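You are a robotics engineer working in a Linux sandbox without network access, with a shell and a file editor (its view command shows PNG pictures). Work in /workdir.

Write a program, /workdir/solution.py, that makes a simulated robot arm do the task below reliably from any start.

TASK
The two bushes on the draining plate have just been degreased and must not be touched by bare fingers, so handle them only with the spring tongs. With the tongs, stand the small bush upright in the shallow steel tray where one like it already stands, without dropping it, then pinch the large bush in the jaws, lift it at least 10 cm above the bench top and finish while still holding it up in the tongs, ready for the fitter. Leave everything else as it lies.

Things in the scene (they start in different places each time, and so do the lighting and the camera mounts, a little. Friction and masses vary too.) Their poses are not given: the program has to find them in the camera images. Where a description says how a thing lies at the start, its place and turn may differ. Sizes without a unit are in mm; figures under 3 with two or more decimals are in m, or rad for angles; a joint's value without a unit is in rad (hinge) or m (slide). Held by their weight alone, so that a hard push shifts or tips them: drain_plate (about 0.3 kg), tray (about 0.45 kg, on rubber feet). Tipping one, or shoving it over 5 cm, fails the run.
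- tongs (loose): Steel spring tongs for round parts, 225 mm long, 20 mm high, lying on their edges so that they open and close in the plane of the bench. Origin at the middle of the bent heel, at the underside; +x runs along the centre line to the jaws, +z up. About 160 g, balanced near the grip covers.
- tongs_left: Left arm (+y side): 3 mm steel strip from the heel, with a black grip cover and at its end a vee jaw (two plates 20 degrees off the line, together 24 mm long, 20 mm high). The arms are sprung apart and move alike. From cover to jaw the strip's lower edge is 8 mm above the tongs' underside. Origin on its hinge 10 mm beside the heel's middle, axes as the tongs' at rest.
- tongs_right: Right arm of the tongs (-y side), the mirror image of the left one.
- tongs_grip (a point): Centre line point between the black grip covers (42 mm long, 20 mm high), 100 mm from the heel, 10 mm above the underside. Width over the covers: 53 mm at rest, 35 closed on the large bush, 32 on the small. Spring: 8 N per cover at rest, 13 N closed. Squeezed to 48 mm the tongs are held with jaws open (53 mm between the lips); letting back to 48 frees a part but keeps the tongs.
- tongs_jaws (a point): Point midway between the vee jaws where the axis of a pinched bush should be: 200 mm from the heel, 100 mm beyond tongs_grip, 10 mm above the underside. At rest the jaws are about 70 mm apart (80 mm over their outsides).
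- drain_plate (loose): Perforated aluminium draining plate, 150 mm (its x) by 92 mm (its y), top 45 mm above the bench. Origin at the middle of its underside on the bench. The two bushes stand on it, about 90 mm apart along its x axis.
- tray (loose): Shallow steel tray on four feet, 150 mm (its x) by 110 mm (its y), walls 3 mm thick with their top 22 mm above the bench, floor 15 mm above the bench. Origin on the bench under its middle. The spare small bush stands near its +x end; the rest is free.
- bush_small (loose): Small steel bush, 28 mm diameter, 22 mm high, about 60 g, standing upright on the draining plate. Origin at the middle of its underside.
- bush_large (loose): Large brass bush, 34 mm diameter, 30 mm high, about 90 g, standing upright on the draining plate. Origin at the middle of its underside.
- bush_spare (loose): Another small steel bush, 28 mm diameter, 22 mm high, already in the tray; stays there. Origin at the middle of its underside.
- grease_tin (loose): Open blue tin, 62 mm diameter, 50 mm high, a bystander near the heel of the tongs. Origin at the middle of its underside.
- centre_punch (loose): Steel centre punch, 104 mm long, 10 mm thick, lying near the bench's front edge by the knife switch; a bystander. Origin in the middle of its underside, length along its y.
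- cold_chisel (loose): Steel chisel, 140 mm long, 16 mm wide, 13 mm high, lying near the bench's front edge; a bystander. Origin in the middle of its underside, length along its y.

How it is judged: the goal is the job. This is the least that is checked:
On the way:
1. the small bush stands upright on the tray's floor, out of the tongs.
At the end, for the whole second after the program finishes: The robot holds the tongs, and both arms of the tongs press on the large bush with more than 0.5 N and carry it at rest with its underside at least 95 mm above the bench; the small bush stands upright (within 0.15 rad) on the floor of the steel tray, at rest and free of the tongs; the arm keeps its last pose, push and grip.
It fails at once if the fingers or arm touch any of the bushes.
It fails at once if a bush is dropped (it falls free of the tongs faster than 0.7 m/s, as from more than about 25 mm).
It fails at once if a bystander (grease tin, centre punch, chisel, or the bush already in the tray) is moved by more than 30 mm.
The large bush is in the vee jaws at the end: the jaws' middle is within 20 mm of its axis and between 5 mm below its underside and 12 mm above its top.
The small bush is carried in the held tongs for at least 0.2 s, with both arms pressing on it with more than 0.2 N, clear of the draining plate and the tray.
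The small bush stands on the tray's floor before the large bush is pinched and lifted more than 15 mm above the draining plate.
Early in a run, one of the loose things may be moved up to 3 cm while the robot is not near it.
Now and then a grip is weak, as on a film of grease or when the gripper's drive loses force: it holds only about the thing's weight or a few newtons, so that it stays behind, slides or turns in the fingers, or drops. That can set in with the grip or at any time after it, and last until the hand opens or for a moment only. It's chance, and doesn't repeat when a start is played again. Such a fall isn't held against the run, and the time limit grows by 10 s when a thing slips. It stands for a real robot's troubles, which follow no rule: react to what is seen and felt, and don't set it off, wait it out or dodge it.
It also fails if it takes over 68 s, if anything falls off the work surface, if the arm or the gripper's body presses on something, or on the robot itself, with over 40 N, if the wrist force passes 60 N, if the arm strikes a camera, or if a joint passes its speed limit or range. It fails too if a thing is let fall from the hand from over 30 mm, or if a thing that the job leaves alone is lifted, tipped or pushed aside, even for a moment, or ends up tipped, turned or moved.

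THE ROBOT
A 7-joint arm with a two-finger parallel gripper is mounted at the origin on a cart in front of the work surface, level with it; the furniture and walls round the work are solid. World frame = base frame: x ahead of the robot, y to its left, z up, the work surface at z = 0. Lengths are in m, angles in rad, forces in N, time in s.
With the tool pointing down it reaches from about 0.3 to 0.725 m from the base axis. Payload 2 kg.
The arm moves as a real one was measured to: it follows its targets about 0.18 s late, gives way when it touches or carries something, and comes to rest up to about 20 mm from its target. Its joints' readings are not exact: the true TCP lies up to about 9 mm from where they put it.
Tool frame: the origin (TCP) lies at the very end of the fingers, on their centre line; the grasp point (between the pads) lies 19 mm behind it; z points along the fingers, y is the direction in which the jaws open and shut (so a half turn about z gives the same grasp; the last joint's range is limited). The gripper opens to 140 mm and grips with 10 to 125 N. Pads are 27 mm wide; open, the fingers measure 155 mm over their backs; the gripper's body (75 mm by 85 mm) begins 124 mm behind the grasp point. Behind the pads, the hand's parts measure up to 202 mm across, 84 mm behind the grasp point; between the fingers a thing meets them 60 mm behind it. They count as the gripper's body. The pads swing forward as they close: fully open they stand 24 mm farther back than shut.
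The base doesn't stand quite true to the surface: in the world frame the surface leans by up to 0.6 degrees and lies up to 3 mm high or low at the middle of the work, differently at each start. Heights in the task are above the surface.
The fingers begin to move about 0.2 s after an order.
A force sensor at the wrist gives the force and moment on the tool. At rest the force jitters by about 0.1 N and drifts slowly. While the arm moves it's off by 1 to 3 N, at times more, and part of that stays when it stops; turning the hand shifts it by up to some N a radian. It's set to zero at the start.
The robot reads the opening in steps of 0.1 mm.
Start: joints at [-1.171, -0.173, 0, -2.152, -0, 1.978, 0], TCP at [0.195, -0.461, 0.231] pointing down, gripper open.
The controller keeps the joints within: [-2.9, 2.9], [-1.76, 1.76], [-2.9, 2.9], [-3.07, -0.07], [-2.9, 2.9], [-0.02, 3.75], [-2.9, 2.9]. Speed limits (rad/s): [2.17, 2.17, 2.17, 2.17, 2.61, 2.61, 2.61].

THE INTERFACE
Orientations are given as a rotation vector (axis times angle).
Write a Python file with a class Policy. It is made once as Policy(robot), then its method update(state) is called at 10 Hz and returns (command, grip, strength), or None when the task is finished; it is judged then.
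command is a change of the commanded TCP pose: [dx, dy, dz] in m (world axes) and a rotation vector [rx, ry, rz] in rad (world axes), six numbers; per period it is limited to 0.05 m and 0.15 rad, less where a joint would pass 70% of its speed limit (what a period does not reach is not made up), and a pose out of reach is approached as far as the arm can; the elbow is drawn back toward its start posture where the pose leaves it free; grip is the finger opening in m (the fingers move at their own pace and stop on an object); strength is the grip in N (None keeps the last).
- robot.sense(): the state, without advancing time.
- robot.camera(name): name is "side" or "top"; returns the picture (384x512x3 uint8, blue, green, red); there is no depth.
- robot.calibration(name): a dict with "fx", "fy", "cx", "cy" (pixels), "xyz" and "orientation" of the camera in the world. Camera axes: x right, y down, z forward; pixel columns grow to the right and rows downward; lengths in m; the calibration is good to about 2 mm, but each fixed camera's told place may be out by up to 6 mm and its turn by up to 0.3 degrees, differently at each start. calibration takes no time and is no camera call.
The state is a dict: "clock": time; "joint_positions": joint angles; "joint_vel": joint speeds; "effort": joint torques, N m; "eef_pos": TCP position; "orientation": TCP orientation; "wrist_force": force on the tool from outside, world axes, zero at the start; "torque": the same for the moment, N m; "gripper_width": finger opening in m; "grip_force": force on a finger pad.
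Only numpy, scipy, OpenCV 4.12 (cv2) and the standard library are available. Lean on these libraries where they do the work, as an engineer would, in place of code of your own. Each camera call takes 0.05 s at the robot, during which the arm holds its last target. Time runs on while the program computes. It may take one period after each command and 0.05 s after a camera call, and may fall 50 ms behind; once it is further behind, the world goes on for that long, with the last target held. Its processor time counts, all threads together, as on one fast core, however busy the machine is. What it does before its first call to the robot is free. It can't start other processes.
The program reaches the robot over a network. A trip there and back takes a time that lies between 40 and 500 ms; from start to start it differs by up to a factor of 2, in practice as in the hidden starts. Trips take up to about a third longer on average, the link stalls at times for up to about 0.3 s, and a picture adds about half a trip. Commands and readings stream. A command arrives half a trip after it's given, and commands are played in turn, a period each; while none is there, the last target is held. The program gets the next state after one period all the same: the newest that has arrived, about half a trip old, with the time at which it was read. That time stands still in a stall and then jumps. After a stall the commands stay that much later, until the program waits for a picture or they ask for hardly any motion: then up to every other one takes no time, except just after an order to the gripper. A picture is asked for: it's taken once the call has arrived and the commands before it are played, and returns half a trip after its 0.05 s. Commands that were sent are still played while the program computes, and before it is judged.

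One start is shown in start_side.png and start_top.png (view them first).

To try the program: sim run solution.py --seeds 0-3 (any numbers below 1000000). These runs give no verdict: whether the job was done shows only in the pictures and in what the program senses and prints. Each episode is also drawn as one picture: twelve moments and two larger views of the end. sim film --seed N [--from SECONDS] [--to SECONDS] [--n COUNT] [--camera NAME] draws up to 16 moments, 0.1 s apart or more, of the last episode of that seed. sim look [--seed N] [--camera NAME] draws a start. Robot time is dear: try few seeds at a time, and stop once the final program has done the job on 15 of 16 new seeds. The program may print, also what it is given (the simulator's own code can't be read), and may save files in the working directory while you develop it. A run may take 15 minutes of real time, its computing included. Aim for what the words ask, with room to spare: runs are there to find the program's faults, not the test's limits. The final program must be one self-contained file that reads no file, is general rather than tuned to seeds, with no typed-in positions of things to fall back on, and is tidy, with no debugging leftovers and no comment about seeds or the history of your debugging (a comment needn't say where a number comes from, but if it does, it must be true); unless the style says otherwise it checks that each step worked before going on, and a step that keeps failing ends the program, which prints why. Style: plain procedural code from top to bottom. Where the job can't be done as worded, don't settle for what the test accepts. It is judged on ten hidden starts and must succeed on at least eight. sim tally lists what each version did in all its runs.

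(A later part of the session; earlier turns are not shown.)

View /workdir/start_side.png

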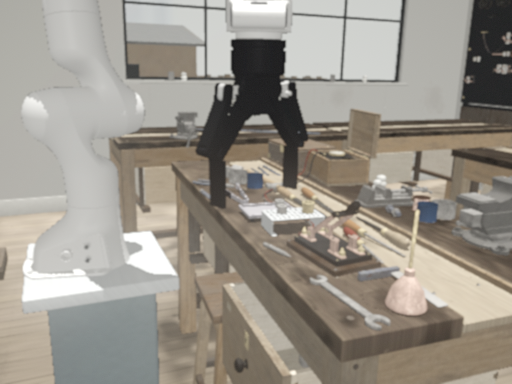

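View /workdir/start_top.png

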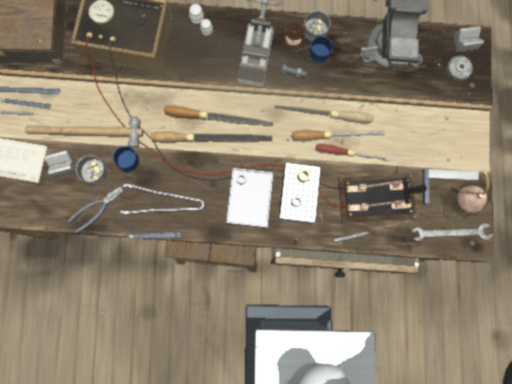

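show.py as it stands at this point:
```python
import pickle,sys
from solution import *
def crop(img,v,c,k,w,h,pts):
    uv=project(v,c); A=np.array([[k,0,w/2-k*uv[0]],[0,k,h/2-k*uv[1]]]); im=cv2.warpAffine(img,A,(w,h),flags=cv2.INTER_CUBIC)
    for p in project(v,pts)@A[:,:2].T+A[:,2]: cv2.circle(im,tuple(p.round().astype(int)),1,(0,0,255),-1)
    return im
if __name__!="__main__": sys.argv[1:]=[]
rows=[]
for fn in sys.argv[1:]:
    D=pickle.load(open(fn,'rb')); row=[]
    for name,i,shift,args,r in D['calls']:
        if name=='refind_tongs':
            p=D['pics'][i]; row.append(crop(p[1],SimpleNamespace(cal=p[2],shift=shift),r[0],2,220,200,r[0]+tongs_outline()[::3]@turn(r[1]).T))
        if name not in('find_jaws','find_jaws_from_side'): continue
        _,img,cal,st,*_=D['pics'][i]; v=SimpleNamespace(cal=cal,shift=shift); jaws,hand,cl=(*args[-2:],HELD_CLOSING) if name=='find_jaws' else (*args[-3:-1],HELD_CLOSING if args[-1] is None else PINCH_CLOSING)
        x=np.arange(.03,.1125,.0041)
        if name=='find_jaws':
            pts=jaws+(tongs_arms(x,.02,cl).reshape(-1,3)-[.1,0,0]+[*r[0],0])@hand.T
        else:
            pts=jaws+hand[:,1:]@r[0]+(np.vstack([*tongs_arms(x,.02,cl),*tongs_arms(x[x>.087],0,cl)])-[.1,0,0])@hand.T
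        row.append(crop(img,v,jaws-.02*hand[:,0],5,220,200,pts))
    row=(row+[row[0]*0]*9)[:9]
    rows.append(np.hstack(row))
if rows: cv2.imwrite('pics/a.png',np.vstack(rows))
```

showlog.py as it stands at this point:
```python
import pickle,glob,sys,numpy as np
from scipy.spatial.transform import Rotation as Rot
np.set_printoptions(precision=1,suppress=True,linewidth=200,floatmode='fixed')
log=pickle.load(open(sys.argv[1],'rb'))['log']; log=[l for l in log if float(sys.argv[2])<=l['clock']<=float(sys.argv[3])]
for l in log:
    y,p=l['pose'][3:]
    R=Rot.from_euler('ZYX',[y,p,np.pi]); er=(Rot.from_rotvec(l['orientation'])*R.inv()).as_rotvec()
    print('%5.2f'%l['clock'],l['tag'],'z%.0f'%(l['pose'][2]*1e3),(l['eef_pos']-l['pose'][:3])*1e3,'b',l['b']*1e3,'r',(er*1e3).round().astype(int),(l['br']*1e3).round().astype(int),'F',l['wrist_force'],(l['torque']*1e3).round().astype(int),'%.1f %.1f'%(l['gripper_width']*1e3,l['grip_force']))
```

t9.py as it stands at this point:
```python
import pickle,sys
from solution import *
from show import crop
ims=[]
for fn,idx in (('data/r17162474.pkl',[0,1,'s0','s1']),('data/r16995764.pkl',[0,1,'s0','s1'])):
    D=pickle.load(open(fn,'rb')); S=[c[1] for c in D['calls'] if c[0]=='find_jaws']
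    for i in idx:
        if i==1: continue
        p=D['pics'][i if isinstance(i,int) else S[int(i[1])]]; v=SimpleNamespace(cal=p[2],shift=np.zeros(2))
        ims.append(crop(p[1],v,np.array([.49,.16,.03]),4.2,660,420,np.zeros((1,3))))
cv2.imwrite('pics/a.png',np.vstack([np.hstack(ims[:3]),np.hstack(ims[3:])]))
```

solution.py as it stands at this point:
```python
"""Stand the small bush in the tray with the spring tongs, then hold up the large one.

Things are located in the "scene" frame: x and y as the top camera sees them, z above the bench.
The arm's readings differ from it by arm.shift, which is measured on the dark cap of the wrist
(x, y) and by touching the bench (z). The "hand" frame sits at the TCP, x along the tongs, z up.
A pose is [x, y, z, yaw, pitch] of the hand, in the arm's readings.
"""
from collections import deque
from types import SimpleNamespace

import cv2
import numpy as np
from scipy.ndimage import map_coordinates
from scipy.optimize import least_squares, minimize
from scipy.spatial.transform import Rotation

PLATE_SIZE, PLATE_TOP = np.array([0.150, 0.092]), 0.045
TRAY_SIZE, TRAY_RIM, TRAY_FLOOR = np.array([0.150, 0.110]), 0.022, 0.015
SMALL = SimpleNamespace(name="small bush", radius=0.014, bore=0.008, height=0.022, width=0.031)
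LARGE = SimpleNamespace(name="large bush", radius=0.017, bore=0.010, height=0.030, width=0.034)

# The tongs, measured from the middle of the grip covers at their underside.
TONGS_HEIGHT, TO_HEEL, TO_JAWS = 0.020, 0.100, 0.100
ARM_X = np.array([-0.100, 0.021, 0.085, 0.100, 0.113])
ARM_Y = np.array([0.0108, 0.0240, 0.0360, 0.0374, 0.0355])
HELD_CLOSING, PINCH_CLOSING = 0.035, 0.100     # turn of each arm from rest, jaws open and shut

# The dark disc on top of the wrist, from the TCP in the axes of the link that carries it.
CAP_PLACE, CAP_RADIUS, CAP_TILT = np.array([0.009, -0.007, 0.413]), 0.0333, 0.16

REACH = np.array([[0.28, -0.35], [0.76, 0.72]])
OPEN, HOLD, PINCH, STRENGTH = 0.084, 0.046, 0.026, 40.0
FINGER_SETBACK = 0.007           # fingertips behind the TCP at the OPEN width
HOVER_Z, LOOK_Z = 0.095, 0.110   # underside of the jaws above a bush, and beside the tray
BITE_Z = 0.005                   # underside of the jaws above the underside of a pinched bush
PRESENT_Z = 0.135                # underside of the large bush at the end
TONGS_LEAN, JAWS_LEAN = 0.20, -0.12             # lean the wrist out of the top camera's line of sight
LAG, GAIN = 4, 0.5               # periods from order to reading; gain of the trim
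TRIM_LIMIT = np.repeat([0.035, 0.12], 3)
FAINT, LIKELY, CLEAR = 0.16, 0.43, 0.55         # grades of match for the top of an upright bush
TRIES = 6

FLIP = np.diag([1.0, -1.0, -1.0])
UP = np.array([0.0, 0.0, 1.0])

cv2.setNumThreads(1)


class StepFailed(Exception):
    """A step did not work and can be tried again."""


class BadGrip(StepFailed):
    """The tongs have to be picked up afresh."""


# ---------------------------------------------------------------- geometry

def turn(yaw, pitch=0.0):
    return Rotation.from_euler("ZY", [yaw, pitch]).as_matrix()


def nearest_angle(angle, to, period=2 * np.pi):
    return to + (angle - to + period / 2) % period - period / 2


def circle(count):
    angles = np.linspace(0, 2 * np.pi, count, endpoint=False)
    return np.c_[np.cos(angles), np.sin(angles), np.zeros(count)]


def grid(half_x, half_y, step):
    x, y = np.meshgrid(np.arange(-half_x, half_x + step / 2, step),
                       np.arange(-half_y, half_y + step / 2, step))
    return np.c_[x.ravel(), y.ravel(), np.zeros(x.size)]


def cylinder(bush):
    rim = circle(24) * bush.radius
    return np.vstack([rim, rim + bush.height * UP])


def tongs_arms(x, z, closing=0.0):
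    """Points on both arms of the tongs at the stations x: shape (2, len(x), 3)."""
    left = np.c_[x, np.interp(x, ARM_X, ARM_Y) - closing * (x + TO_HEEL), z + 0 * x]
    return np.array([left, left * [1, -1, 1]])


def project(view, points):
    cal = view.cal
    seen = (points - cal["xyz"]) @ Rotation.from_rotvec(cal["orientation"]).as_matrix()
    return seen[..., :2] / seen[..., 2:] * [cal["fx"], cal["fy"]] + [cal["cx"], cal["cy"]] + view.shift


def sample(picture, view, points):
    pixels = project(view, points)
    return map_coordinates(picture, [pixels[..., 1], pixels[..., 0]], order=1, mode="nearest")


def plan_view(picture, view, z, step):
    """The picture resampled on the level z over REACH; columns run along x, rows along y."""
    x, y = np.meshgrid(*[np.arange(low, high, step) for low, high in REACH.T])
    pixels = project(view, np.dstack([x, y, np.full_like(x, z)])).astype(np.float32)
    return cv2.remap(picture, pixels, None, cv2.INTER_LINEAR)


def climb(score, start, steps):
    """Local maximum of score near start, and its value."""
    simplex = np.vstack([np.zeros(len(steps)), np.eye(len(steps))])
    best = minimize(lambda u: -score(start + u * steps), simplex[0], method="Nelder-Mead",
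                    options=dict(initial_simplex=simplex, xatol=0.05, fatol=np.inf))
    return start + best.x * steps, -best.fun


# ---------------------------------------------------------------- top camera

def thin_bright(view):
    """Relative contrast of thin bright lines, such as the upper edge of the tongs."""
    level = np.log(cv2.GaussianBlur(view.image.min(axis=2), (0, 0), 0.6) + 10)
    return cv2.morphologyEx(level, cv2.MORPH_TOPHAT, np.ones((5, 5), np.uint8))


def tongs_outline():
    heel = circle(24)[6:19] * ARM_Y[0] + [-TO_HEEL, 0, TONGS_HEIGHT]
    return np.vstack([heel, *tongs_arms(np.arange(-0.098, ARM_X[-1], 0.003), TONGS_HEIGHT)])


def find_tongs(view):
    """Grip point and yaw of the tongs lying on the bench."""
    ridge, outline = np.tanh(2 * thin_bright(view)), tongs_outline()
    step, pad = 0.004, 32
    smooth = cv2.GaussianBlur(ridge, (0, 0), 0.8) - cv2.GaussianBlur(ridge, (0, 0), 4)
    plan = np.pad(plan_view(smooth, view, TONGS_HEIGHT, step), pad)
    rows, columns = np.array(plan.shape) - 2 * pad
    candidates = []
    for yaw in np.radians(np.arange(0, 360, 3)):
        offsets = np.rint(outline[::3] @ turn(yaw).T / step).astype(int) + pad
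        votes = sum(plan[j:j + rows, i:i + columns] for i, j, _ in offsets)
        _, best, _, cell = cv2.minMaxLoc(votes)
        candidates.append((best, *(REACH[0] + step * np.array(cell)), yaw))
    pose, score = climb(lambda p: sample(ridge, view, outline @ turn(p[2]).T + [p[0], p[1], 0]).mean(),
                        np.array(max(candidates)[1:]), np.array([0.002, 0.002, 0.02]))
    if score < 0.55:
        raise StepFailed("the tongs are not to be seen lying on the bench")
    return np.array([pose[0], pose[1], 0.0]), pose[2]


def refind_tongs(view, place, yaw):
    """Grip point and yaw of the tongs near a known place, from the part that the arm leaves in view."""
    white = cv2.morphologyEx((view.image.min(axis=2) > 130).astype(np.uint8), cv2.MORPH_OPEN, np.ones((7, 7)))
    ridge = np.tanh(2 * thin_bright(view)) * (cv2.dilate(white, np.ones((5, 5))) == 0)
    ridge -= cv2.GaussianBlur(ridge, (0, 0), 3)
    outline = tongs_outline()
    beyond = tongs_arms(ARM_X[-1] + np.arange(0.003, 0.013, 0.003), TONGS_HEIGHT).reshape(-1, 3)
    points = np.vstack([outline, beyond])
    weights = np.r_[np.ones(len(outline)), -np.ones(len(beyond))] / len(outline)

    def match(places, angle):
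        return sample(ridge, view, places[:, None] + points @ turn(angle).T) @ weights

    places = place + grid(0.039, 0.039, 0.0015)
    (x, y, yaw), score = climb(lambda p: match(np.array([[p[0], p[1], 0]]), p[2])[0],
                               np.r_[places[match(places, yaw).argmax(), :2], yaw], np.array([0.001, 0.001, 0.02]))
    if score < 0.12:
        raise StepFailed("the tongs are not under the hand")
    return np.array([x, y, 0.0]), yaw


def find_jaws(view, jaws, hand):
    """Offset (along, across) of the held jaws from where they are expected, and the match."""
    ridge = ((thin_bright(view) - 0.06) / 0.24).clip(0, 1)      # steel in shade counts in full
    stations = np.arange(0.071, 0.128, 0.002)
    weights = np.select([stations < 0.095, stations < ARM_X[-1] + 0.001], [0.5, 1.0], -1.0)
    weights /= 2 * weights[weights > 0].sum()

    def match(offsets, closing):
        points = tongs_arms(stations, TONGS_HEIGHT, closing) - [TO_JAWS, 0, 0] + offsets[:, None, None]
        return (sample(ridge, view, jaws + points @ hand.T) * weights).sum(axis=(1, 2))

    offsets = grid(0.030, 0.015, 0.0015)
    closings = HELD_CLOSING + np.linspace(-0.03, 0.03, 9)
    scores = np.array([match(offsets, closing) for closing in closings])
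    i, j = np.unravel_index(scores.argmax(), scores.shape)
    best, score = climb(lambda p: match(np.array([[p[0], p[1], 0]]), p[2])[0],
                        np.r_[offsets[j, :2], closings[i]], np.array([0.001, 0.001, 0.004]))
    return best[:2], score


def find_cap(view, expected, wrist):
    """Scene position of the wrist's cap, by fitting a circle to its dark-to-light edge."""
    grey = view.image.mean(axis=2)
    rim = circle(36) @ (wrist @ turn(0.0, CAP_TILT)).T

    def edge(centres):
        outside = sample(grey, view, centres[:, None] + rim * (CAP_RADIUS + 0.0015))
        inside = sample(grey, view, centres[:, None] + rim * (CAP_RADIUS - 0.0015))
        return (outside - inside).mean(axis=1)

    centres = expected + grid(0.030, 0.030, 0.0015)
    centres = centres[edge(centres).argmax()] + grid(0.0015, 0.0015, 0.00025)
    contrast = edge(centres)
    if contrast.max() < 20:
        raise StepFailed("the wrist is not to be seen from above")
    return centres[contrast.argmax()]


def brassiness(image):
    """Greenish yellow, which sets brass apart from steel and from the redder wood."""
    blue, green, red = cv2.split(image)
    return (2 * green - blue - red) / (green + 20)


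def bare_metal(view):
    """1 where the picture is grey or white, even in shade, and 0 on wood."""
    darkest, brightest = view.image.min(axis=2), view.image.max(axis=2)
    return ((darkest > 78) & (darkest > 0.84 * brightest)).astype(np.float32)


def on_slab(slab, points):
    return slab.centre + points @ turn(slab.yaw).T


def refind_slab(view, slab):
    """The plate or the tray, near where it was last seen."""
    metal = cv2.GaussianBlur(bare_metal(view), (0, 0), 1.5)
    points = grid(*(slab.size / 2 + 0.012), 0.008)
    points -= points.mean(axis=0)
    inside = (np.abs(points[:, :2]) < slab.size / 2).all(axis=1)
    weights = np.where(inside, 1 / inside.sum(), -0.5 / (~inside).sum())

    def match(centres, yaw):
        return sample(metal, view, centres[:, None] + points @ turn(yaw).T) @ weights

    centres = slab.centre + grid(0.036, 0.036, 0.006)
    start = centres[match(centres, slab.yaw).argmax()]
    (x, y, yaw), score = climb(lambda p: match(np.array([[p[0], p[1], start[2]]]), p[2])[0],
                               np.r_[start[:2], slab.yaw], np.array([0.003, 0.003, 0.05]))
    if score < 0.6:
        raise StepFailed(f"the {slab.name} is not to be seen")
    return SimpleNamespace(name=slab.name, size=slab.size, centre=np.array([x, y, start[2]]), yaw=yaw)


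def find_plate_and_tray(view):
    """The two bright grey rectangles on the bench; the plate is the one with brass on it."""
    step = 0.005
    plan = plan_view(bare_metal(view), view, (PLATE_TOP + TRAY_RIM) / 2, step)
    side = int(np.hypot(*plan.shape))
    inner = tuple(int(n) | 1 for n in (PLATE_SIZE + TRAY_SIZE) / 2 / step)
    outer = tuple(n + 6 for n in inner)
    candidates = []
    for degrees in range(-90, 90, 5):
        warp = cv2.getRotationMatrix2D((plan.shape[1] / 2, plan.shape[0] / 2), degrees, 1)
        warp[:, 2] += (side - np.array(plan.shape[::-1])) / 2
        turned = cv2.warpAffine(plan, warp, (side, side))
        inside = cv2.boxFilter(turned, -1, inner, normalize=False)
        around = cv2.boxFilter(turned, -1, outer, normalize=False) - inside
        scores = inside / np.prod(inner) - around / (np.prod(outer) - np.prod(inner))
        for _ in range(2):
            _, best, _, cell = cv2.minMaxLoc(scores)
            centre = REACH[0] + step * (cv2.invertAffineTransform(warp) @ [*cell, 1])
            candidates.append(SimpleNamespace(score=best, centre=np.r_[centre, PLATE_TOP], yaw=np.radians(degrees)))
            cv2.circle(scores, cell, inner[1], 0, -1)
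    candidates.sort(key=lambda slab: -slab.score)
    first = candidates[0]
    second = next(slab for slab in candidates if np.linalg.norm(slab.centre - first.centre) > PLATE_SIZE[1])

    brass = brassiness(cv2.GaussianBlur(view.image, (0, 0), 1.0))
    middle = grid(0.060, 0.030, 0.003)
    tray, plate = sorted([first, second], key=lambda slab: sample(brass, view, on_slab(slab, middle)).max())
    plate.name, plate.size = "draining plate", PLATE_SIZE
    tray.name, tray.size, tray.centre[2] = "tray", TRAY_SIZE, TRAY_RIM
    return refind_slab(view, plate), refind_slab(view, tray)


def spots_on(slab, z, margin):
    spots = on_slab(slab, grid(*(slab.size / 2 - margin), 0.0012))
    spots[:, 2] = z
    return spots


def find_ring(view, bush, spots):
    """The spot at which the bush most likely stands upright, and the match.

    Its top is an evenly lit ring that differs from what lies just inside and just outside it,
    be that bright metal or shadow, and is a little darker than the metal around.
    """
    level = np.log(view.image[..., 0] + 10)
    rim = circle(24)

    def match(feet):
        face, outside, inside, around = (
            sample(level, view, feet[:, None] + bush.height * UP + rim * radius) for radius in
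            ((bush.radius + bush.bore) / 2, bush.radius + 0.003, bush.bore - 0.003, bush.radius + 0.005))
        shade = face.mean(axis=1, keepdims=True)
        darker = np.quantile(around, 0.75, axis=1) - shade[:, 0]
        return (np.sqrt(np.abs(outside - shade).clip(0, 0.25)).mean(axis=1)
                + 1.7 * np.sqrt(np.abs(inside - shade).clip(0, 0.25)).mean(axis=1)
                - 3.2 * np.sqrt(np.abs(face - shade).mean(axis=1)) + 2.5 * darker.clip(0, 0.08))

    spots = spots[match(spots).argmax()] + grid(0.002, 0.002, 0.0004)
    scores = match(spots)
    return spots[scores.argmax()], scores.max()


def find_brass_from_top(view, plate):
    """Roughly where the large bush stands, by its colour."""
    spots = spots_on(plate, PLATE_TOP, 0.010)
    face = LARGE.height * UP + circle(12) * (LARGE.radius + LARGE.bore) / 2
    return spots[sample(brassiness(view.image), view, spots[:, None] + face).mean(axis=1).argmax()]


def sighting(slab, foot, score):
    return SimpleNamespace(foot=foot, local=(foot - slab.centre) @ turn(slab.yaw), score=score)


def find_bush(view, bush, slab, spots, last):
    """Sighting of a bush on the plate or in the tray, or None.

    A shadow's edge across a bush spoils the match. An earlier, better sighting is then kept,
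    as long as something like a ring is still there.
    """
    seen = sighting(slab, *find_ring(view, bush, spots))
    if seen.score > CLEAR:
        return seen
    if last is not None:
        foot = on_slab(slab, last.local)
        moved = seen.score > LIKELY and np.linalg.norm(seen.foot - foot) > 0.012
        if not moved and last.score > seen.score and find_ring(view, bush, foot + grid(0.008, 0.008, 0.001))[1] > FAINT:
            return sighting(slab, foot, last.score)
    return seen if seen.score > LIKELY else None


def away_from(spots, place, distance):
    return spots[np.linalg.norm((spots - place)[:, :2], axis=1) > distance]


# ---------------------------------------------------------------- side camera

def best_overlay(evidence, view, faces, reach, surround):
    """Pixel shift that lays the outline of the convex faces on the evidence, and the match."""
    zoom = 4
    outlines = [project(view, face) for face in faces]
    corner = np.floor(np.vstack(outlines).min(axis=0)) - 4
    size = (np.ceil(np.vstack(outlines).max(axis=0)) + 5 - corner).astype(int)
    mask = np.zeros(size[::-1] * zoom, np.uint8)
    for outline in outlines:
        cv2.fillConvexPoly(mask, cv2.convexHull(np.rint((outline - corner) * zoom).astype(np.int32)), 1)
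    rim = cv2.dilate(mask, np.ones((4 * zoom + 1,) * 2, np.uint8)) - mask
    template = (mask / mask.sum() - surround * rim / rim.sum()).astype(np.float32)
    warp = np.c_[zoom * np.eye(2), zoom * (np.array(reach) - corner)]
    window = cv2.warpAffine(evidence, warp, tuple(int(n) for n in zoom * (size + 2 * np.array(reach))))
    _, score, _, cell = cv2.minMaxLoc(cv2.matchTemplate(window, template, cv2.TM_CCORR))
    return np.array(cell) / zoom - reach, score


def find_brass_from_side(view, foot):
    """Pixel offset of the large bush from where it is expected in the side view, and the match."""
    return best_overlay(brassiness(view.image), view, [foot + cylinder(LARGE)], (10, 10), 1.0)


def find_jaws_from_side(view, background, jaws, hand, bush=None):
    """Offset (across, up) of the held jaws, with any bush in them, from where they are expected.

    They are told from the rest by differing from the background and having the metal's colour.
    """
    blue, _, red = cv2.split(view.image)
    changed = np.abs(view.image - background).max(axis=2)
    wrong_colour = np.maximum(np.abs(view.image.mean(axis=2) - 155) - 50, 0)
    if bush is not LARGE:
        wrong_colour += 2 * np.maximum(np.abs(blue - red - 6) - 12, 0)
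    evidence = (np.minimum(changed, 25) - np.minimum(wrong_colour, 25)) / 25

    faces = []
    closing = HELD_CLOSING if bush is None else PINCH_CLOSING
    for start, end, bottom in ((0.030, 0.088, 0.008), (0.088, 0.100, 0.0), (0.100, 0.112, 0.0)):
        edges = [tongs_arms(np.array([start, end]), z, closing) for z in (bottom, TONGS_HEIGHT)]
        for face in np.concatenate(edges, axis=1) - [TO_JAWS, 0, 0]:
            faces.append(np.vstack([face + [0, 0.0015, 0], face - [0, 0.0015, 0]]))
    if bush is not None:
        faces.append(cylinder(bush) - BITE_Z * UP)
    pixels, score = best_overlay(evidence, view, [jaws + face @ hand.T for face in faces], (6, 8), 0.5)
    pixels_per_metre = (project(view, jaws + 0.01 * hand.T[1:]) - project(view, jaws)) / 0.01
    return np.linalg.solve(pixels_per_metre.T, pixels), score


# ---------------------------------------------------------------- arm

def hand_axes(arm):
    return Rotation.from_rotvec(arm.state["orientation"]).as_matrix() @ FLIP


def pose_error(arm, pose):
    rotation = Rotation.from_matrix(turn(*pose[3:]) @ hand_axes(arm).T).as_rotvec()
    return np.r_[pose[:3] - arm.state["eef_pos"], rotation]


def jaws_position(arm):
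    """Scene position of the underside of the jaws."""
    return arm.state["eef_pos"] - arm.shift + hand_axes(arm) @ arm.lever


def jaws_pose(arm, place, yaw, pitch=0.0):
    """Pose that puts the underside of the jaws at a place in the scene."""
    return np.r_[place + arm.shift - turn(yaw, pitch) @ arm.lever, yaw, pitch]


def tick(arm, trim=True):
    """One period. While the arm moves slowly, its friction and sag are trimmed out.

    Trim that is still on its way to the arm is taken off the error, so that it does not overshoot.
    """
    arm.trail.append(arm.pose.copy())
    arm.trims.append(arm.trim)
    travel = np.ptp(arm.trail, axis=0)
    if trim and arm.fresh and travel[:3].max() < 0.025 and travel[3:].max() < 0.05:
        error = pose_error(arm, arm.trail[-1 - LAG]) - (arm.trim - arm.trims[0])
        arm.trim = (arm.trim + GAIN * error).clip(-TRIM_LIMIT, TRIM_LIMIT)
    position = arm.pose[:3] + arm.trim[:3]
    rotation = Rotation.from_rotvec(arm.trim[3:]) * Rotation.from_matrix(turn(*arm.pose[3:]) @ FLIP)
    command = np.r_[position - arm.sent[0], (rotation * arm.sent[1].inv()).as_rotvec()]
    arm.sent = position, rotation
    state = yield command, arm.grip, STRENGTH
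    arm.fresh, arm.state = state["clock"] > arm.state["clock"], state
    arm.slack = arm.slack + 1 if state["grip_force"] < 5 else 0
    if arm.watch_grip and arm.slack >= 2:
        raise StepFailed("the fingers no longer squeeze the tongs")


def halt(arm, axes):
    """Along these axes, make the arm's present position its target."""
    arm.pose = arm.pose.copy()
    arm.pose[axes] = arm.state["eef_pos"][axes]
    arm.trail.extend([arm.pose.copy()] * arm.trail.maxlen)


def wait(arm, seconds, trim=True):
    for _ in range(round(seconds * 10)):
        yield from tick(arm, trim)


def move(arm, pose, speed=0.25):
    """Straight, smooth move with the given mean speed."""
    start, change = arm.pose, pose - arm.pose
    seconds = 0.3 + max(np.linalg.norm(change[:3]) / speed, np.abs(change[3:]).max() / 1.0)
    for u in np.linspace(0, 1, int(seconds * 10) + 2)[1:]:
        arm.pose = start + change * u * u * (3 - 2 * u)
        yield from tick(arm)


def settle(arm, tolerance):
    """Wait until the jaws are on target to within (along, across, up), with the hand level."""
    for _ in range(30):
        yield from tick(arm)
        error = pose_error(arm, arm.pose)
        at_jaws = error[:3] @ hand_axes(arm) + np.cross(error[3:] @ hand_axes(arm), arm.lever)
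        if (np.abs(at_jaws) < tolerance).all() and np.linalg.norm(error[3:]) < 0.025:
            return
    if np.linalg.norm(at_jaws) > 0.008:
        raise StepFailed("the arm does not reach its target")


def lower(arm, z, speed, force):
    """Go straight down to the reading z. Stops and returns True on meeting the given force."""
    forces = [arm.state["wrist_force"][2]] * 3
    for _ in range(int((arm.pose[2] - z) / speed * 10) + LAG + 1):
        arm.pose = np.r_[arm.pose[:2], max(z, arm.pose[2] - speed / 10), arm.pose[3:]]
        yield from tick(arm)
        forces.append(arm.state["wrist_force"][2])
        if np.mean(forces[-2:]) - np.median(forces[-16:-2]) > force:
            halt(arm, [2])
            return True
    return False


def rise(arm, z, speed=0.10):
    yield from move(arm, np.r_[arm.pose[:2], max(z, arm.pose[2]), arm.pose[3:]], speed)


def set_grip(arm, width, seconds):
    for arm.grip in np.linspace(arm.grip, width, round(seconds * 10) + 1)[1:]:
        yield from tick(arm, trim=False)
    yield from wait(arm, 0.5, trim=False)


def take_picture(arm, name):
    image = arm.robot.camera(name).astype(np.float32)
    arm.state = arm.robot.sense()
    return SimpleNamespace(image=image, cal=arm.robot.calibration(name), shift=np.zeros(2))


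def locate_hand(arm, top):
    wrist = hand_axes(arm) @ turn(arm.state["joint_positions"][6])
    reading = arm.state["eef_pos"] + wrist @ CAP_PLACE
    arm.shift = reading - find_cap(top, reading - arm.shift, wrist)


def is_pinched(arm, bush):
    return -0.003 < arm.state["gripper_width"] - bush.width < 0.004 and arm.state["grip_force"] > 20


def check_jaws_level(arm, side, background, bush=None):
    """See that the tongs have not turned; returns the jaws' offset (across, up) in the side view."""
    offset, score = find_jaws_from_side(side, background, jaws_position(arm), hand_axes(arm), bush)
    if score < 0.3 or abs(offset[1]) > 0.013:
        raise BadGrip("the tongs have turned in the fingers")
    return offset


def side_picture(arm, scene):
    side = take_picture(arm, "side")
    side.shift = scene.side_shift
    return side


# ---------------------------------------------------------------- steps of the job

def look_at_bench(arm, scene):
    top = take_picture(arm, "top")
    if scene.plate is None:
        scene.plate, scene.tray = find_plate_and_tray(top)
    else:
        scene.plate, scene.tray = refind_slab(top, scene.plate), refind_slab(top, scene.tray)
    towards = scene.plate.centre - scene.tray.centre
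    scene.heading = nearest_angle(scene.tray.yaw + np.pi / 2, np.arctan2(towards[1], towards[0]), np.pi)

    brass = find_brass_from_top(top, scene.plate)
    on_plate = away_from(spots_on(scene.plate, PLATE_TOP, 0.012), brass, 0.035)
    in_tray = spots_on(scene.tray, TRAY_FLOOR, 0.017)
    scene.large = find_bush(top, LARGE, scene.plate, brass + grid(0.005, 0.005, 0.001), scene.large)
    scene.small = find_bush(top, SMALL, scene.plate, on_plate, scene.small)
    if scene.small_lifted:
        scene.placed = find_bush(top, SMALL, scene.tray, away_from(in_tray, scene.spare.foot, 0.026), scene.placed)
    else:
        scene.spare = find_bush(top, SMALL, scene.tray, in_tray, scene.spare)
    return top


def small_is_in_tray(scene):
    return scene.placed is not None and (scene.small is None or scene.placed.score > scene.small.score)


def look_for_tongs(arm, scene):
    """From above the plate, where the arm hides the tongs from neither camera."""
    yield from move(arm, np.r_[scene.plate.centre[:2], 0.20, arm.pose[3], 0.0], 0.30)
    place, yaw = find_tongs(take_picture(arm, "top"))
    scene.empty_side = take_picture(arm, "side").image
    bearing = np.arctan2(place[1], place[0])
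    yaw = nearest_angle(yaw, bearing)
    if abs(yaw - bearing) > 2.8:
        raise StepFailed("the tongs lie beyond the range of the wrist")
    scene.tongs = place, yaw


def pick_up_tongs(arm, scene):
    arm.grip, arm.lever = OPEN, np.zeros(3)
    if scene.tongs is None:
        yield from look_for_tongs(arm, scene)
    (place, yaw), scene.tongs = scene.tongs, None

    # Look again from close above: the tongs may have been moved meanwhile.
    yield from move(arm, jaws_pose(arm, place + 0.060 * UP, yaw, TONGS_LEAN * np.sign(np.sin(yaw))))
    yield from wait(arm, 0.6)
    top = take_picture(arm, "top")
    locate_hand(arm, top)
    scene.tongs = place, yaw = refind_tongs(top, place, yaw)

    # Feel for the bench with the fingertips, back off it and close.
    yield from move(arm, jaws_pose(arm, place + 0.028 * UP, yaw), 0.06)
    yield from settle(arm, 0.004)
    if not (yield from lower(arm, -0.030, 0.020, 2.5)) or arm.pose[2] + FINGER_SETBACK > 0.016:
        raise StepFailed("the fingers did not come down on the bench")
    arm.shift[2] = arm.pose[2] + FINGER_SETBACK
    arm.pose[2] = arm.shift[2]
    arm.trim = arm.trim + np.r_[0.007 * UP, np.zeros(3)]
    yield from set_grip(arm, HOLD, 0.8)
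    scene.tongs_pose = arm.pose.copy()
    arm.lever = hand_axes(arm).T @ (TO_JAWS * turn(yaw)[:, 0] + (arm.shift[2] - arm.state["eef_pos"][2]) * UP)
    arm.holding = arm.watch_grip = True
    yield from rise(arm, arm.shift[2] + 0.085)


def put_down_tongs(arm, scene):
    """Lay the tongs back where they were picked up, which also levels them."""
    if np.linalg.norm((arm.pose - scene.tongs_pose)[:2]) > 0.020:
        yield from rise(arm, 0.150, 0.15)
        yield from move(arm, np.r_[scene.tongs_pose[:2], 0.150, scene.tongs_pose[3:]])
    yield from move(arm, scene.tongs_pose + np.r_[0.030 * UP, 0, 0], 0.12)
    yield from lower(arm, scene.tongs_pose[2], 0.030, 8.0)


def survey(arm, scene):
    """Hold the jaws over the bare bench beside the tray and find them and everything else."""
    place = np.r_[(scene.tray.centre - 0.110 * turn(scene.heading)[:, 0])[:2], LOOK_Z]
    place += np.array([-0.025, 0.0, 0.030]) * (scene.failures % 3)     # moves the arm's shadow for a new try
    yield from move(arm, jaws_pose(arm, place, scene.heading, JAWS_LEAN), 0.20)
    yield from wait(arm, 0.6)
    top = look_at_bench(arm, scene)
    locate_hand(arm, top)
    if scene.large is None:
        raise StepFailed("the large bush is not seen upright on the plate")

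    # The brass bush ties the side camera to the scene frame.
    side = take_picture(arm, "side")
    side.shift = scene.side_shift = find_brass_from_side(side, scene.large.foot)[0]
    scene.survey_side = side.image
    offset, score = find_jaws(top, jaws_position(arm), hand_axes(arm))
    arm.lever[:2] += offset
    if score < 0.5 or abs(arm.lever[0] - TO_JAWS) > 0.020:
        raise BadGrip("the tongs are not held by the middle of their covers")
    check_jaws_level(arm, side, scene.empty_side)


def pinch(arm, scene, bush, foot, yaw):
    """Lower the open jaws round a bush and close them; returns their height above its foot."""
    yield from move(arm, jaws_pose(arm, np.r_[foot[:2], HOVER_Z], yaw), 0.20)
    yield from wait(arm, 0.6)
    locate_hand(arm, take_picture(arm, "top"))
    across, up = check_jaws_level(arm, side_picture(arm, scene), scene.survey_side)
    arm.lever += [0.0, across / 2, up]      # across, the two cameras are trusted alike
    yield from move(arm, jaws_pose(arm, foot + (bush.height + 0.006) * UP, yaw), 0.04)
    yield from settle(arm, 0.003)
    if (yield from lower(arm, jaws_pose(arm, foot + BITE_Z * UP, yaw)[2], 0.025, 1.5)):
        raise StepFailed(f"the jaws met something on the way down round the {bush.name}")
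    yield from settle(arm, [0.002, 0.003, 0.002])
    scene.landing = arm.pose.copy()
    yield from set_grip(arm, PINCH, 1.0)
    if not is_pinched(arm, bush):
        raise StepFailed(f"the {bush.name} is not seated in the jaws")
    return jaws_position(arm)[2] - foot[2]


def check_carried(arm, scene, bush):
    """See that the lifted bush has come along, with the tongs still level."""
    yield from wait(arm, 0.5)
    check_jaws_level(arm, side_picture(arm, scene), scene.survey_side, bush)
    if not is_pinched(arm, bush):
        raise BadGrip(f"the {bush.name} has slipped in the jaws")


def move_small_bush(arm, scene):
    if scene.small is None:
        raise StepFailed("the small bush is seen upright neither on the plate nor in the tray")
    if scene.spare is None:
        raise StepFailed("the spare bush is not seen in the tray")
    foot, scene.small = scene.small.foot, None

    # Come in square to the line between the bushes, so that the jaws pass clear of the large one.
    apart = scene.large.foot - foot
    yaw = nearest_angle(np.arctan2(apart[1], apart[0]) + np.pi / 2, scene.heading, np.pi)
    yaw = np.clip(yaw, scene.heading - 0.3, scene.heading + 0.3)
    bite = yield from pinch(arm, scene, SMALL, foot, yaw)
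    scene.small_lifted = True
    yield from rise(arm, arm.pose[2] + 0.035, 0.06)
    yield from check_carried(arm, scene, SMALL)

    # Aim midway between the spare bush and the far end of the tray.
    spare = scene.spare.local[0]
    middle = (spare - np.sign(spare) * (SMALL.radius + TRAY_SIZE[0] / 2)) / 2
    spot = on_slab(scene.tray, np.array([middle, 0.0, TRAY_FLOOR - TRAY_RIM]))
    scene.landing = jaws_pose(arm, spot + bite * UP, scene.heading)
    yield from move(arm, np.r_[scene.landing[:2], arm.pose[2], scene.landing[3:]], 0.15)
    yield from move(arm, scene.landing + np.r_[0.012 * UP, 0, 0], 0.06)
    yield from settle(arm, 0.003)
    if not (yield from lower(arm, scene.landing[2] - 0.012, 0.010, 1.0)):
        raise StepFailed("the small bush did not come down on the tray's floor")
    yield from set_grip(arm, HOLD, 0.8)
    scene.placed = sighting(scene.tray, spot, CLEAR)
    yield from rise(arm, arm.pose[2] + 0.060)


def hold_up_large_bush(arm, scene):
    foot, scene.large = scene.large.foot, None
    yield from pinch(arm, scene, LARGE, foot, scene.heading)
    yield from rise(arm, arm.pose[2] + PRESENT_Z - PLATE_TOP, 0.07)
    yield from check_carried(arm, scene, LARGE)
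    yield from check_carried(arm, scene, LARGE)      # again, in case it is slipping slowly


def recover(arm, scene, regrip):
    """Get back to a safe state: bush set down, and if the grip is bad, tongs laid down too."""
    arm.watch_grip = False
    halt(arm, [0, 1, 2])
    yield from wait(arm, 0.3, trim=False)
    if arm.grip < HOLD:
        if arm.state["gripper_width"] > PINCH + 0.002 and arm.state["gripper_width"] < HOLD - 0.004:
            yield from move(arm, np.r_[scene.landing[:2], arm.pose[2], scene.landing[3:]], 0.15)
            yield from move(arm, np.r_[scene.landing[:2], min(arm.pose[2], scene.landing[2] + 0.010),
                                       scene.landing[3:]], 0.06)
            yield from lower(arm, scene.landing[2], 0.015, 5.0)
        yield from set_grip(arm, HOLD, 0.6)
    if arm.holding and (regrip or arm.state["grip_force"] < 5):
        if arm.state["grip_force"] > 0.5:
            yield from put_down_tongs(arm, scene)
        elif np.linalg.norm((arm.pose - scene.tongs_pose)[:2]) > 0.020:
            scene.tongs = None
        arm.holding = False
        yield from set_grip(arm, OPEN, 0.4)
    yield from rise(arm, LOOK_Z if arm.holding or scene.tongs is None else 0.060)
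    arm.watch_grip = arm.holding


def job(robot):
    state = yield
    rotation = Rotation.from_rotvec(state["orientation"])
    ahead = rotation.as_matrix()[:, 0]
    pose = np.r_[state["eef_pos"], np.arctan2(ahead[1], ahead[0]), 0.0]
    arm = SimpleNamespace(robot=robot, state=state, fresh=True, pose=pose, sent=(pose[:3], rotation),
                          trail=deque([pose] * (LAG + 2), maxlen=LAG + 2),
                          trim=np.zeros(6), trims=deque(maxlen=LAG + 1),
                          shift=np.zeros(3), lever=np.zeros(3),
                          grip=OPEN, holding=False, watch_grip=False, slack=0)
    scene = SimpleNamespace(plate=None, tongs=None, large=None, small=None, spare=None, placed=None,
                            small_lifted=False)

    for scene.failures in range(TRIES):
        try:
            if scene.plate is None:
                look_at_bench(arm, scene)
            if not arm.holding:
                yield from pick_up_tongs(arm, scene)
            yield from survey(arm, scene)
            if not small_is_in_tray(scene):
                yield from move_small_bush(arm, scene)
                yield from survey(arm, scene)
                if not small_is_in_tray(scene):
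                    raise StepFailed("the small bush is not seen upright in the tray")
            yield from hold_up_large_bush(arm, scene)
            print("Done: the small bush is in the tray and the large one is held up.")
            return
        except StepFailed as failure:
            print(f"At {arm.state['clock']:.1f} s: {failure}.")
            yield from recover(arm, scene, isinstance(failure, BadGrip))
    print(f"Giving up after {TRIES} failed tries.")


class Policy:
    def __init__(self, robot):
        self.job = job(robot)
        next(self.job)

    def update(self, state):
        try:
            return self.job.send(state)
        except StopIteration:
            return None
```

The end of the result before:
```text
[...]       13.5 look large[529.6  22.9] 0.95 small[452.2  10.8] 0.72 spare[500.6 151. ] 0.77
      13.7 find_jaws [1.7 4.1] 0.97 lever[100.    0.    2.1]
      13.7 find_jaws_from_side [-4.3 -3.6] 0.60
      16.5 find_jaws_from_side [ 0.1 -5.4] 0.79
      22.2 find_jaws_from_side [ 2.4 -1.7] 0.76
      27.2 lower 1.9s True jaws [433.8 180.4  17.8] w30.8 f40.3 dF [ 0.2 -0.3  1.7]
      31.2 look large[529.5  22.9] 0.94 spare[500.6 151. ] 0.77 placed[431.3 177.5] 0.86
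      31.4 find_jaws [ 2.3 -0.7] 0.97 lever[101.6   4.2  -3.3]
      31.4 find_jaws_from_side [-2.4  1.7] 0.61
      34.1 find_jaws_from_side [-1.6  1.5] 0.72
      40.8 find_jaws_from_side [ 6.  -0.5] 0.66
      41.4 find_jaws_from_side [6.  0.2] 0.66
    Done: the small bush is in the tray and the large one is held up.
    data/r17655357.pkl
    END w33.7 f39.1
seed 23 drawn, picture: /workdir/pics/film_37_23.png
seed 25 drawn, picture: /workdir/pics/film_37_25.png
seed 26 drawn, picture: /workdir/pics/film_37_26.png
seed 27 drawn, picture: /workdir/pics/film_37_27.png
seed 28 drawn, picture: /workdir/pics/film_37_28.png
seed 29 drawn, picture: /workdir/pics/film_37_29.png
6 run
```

```bash
cd /workdir; cat > t11.py <<'E'
import pickle,sys
from solution import *
from show import crop
ims=[]
D=pickle.load(open(sys.argv[1],'rb'))
for name,i,shift,args,r in D['calls']:
    if name=='find_jaws_from_side':
        p=D['pics'][i]; v=SimpleNamespace(cal=p[2],shift=shift); j,H,b=args[-3:]
        x=np.arange(.03,.1125,.006); cl=HELD_CLOSING if b is None else PINCH_CLOSING
        ims.append(crop(p[1],v,j,8,500,450,j+(np.vstack([*tongs_arms(x,.02,cl),*tongs_arms(x[x>.087],0,cl)])-[.1,0,0])@H.T))
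cv2.imwrite('pics/a.png',np.vstack([np.hstack(ims[:3]),np.hstack(ims[3:6])]))
E
python3 t11.py data/r17553815.pkl; python3 showlog.py data/r17553815.pkl 18.5 28 | sed 's/  */ /g'|awk 'NR%3==0'
```

View /workdir/pics/a.png

```text
18.73 set_grip z57 [ 0.2 -0.0 0.4] b [4.9 4.2 1.7] r [0 1 0] [ 27 -24 6] F [-0.2 -1.8 -1.8] [ 47 -121 -57] 46.4 10.2
19.02 set_grip z57 [0.3 0.0 0.4] b [4.9 4.2 1.7] r [0 0 0] [ 27 -24 6] F [-0.1 -1.8 -1.8] [ 33 -119 -47] 40.6 12.1
19.33 set_grip z57 [0.2 0.1 0.3] b [4.9 4.2 1.7] r [1 0 0] [ 27 -24 6] F [-0.2 -1.6 -1.8] [ 54 -83 -48] 34.6 14.0
19.63 wait z57 [0.4 0.2 0.3] b [4.9 4.2 1.7] r [1 0 0] [ 27 -24 6] F [-0.2 -1.9 -1.2] [ 7 -70 -70] 30.8 39.8
19.93 wait z57 [0.4 0.2 0.3] b [4.9 4.2 1.7] r [1 0 0] [ 27 -24 6] F [-0.2 -1.9 -1.1] [ -7 -78 -67] 30.8 39.8
20.23 move z66 [ 0.4 0.2 -8.7] b [4.7 4.0 1.5] r [1 0 0] [ 26 -24 6] F [-0.1 -2.0 -1.2] [ -3 -82 -66] 30.8 39.8
20.52 move z83 [ 0.6 0.2 -25.3] b [4.6 4.0 2.0] r [ 1 -1 0] [ 26 -24 6] F [-0.1 -2.0 -1.9] [ 66 -92 -66] 30.8 39.8
20.83 move z92 [ 5.4 1.8 -23.4] b [2.7 3.4 6.8] r [ 7 -18 0] [ 24 -18 6] F [-0.3 -1.7 -2.6] [ 85 -95 -65] 30.8 39.7
21.12 wait z92 [ 3.3 1.6 -5.8] b [-0.2 2.2 9.6] r [ 7 -14 0] [19 -7 6] F [-0.1 -1.9 -1.8] [ 71 -73 -58] 30.8 39.7
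21.57 wait z90 [0.0 0.0 0.0] b [0.1 1.8 9.5] r [ 6 -9 0] [17 -5 6] F [-0.1 -1.6 -2.5] [ 81 -100 -66] 30.8 39.7
21.88 move z90 [-0.6 0.3 -0.2] b [0.1 1.8 9.5] r [ 5 -7 1] [17 -5 6] F [ 0.1 -1.9 -2.2] [ 80 -84 -46] 30.8 39.7
22.18 move z90 [ 0.0 1.9 -0.0] b [0.9 1.4 9.6] r [ 5 -7 2] [12 1 4] F [-0.1 -1.8 -2.2] [ 95 -104 -60] 30.8 39.7
22.48 move z81 [-0.3 0.8 9.8] b [1.3 1.3 9.2] r [ 4 -3 0] [11 1 4] F [-0.3 -1.7 -2.6] [ 65 -101 -52] 30.8 39.7
22.77 move z68 [-1.6 0.4 20.2] b [1.4 0.8 8.6] r [3 2 0] [8 3 4] F [-0.5 -1.6 -2.0] [ 93 -128 -64] 30.8 39.7
23.07 lower z64 [-6.7 -1.1 12.0] b [5.1 1.4 5.7] r [-4 24 0] [ 11 -10 4] F [-0.6 -2.4 -2.5] [ 95 -128 -65] 30.8 39.7
23.38 lower z59 [-1.0 -0.0 7.9] b [5.9 1.6 5.1] r [-2 14 0] [ 12 -18 4] F [ 0.0 -1.5 -2.3] [ 113 -175 -50] 30.8 39.7
23.68 lower z57 [-0.0 0.3 5.9] b [5.6 1.3 3.9] r [-1 10 0] [ 13 -23 3] F [-0.2 -1.6 -2.3] [ 96 -152 -60] 30.8 39.7
23.98 lower z57 [0.0 0.2 1.5] b [5.7 1.3 3.3] r [0 4 0] [ 13 -25 4] F [-0.2 -2.3 -2.4] [ 97 -121 -77] 30.8 39.7
24.27 set_grip z57 [-0.2 0.2 0.8] b [5.3 1.2 3.1] r [0 4 0] [ 12 -24 3] F [-0.0 -2.0 -2.3] [ 93 -135 -55] 30.8 39.7
24.57 set_grip z57 [-0.2 0.2 0.8] b [5.3 1.2 3.1] r [0 4 0] [ 12 -24 3] F [-0.1 -1.9 -1.4] [122 -45 -63] 35.8 13.9
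24.88 wait z57 [-0.2 0.2 0.8] b [5.3 1.2 3.1] r [0 4 0] [ 12 -24 3] F [-0.1 -2.2 -1.7] [ -12 -121 -40] 45.9 10.3
25.18 move z59 [-0.2 0.2 -1.8] b [5.3 1.2 3.1] r [0 4 0] [ 12 -24 3] F [-0.1 -2.0 -1.5] [ 46 -119 -57] 46.1 10.3
25.47 move z90 [ -0.2 0.2 -32.0] b [5.5 1.0 2.4] r [0 4 0] [ 12 -28 3] F [-0.0 -2.0 -1.5] [ 25 -118 -56] 46.1 10.3
25.77 move z130 [ 5.5 1.9 -58.7] b [5.5 1.0 2.4] r [ 5 -15 1] [ 12 -28 3] F [-1.1 -1.8 -3.0] [ 34 -107 -56] 46.1 10.3
26.07 move z150 [ 7.6 2.9 -35.8] b [5.5 1.0 2.4] r [ 9 -21 1] [ 12 -28 3] F [-0.7 -2.5 -2.1] [ 29 -41 -75] 46.1 10.3
26.38 move z150 [ -1.7 -25.2 -7.4] b [ 1.7 -0.6 4.3] r [ 12 -28 -40] [ 7 -15 3] F [ 0.1 -2.2 -1.2] [-25 -12 -73] 46.1 10.3
26.68 move z150 [-24.5 -78.0 -1.3] b [ 1.7 -0.6 4.3] r [ 8 -23 -108] [ 7 -15 3] F [-0.3 -3.5 -1.8] [-154 23 -75] 46.1 10.3
26.98 move z150 [-34.4 -97.5 3.0] b [ 1.7 -0.6 4.3] r [ 12 -29 -122] [ 7 -15 3] F [ 0.1 -0.7 -1.8] [-52 -8 -40] 46.1 10.3
27.27 move z150 [-33.9 -85.8 2.3] b [ 1.7 -0.6 4.3] r [ 17 -24 -102] [ 7 -15 3] F [-0.8 0.3 -1.5] [ 21 -37 -28] 46.1 10.3
27.57 move z150 [-19.7 -41.1 0.3] b [ 1.7 -0.6 4.3] r [ 15 -20 -42] [ 7 -15 3] F [ 0.1 0.2 -2.7] [ 99 -60 -26] 46.1 10.3
27.88 move z135 [-5.2 -2.4 11.9] b [ 1.7 -0.6 4.3] r [ 14 -16 1] [ 7 -15 3] F [ 0.7 0.3 -1.9] [131 -58 -18] 46.1 10.3
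Traceback (most recent call last):
  File "/workdir/t11.py", line 5, in <module>
    D=pickle.load(open(sys.argv[1],'rb'))
                       ~~~~~~~~^^^
IndexError: list index out of range
```

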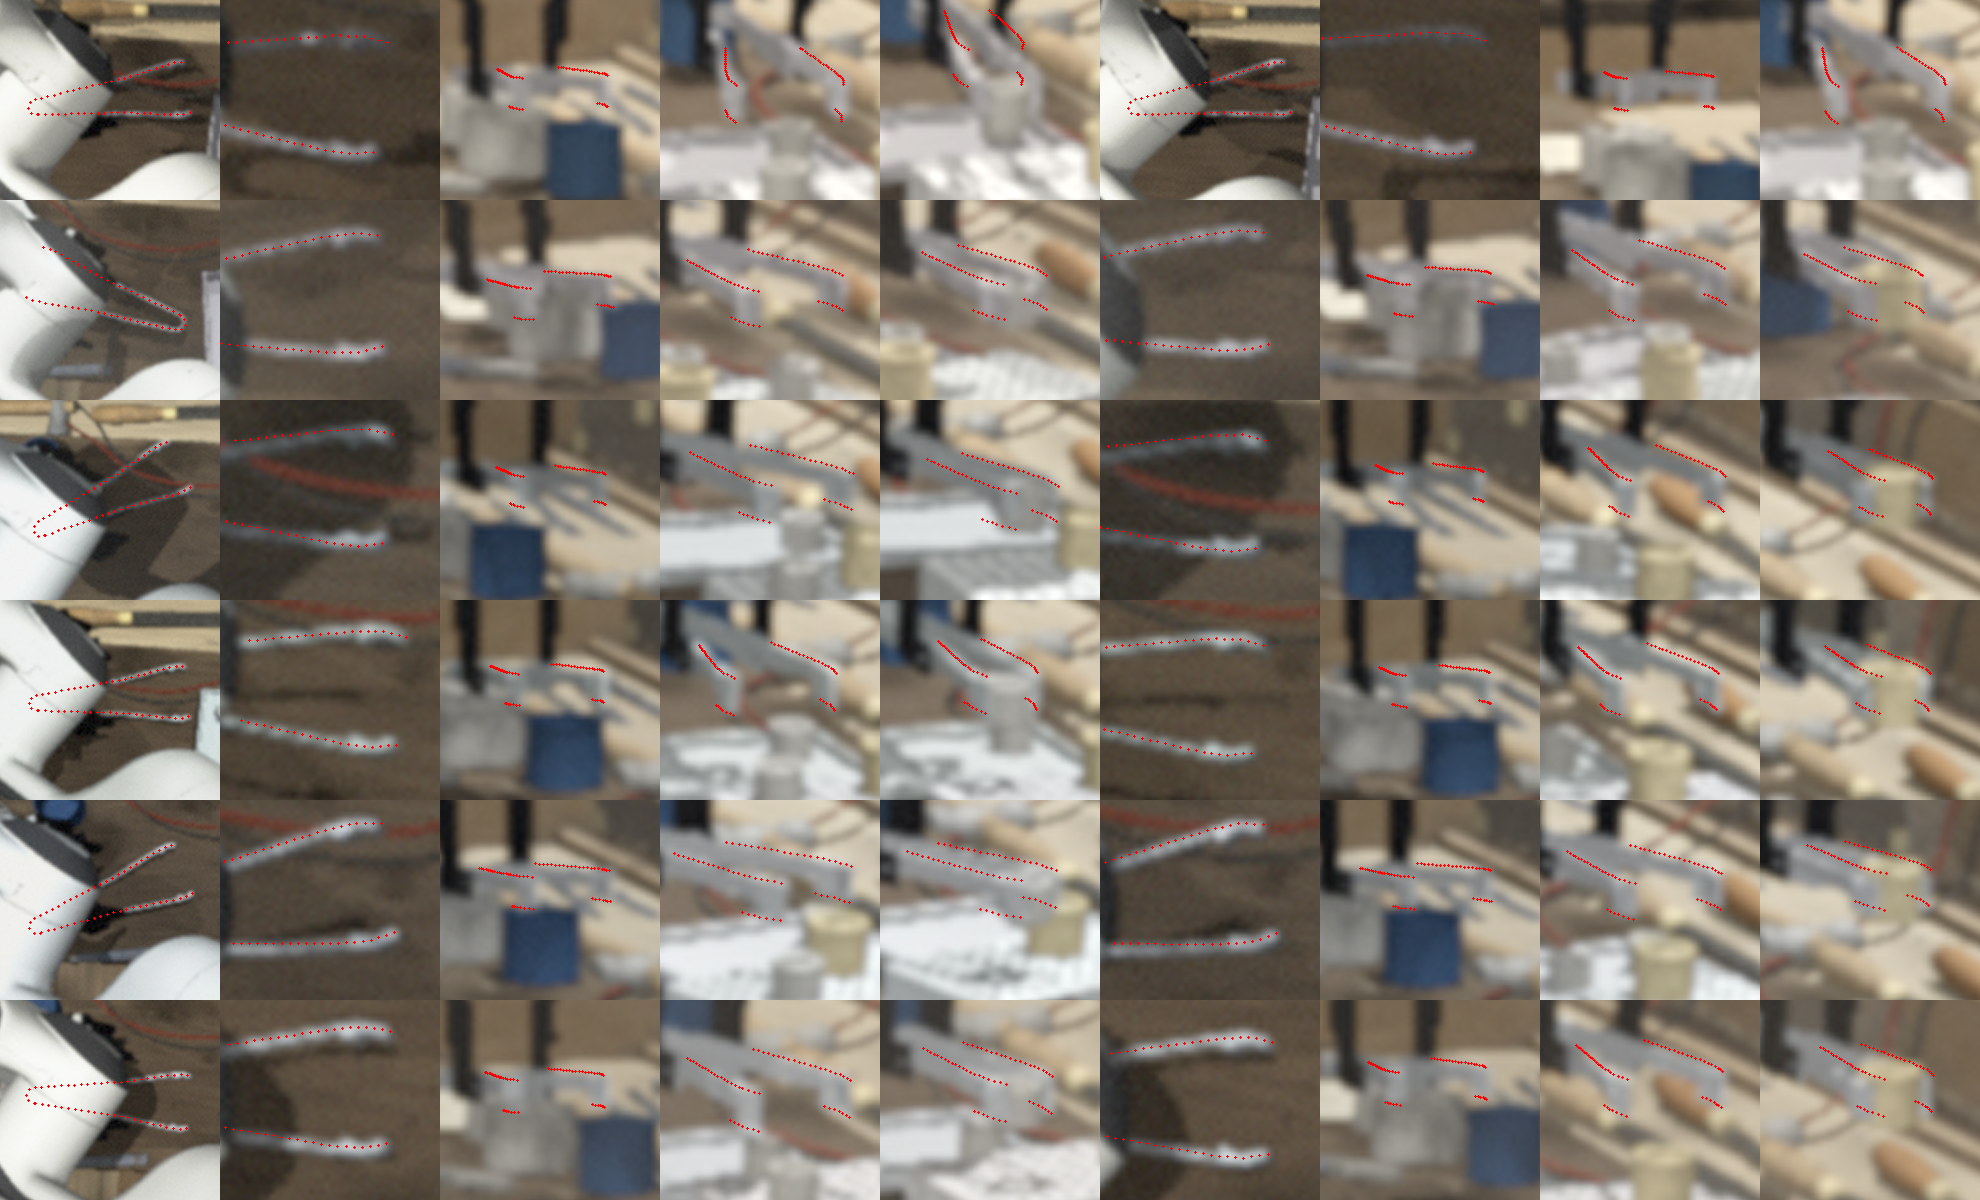

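```bash
cd /workdir; python3 - <<'E'
s=open('solution.py').read()
def between(a,b,new):
    global s
    i=s.index(a); j=s.index(b,i); s=s[:i]+new+s[j:]
def rep(a,b):
    global s
    assert a in s,a
    s=s.replace(a,b)
rep('''def best_overlay(evidence, view, faces, reach, surround):
    """Pixel shift that lays the outline of the convex faces on the evidence, and the match."""''','''def best_overlay(evidence, view, faces, reach, surround, pull=0.0):
    """Pixel shift that lays the outline of the convex faces on the evidence, and the match.

    Evidence just outside the outline counts against it by surround; pull favours small shifts.
    """''')
between("    _, score, _, cell = cv2.minMaxLoc(cv2.matchTemplate","def find_brass_from_side",'''    scores = cv2.matchTemplate(window, template, cv2.TM_CCORR).ravel()
    shifts = grid(*reach, 1 / zoom)[:, :2]
    best = np.argmax(scores - pull * (shifts ** 2).sum(axis=1))
    return shifts[best], scores[best]


''')
between("    if bush is not LARGE:","    evidence =",'''    if bush is not LARGE:
        warmest = 6 if bush is None else 18
        wrong_colour += 2 * np.maximum(np.maximum(red - blue - warmest, blue - red - 18), 0)
''')
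rep("(6, 8), 0.5)","(6, 10), 0.5, 0.003)")
open('solution.py','w').write(s)
E
cat > t12.py <<'E'
import pickle,sys
from solution import *
np.set_printoptions(precision=0,suppress=True,linewidth=220)
V=lambda im,c,s:SimpleNamespace(image=im.astype(np.float32),cal=c,shift=s)
R={}
for fn in open('runs2.txt').read().split():
    D=pickle.load(open(fn,'rb'))
    sides=[i for i,p in enumerate(D['pics']) if p[0]=='side']; bg=D['pics'][sides[0]][1].astype(np.float32); prev=None
    for name,i,shift,args,r in D['calls']:
        p=D['pics'][i]
        if name=='find_jaws_from_side':
            j,H,b=args[-3:]; b=b and (SMALL if b.name==SMALL.name else LARGE)
            back=bg if prev=='find_jaws' else sv
            q=[find_jaws_from_side(V(p[1],p[2],shift),back,j+dz*UP,H,b) for dz in(0,.02,.035,.06)]
            if prev=='find_jaws': sv=p[1].astype(np.float32)
            R.setdefault(b.name if b else 'survey' if prev=='find_jaws' else 'hover',[]).append([[*(x[0]*1e3),x[1]*100] for x in q])
        prev=name
for k,v in R.items():
    v=np.array(v); print(k,len(v)); print(' across',v[:,0,0]); print(' up',v[:,0,1]); print(' score',np.sort(v[:,0,2])[:8])
    print(' caught',[((v[:,n,2]<35)|(abs(v[:,n,1])>13)).sum() for n in range(4)])
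E
python3 t12.py
```

```text
survey 32
 across [-3. -3.  1.  1. -2. -1. -3. -2.  1.  4. -0. -0. -2. -4. -1. -2. -3.  3. -2. -2. -0.  4.  0.  0. -1. -2. -3.  2. -3. -2. -4. -2.]
 up [ 4. -1. -1. -3. -5.  0.  0. -2. -8. -4. -2. -2. -2.  1. -2. -4. -4. -6. -1. -2. -2. -3. -6. -4. -1.  1.  0. -1. -1. -1. -4.  1.]
 score [46. 53. 55. 57. 59. 60. 60. 60.]
 caught [np.int64(0), np.int64(32), np.int64(32), np.int64(32)]
hover 29
 across [ 1.  3.  2.  5.  7.  4. -0. -2.  0.  4. -4. -2. -2. -1.  5.  1.  1.  4.  4. -2.  0.  2.  1. -4. -2. -1. -3.  0. -2.]
 up [ 2. -0.  2. -2. -2.  1.  2. -0. -5. -1. -1.  1. -3. -1. -4.  4. -4. -3. -3. -3.  1. -2.  1.  1.  0.  0. -0. -5.  2.]
 score [61. 61. 62. 65. 66. 66. 67. 70.]
 caught [np.int64(0), np.int64(29), np.int64(29), np.int64(29)]
small bush 16
 across [ 3.  5.  8.  1.  3.  2.  1.  3.  2. -1. -4.  3. -4.  1.  4.  4.]
 up [-3. -1. -3. -2. -1. -2. -2.  4. -2.  8. 10. -3. -1.  2. -1. -2.]
 score [59. 60. 63. 66. 70. 72. 74. 75.]
 caught [np.int64(0), np.int64(12), np.int64(12), np.int64(16)]
large bush 23
 across [ 2.  7.  2.  3.  3. -2. -2. -1. -1.  4.  3.  1. -0. -0. -0.  5.  5.  6.  6.  2.  2.  5.  5.]
 up [-3.  2.  2. -2. -2. -1. -1.  1.  0. -2. -2.  1.  1. -2. -3. -1. -1.  0. -1.  3.  2. -0.  0.]
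 score [52. 64. 64. 65. 66. 68. 69. 69.]
 caught [np.int64(0), np.int64(18), np.int64(22), np.int64(21)]
```

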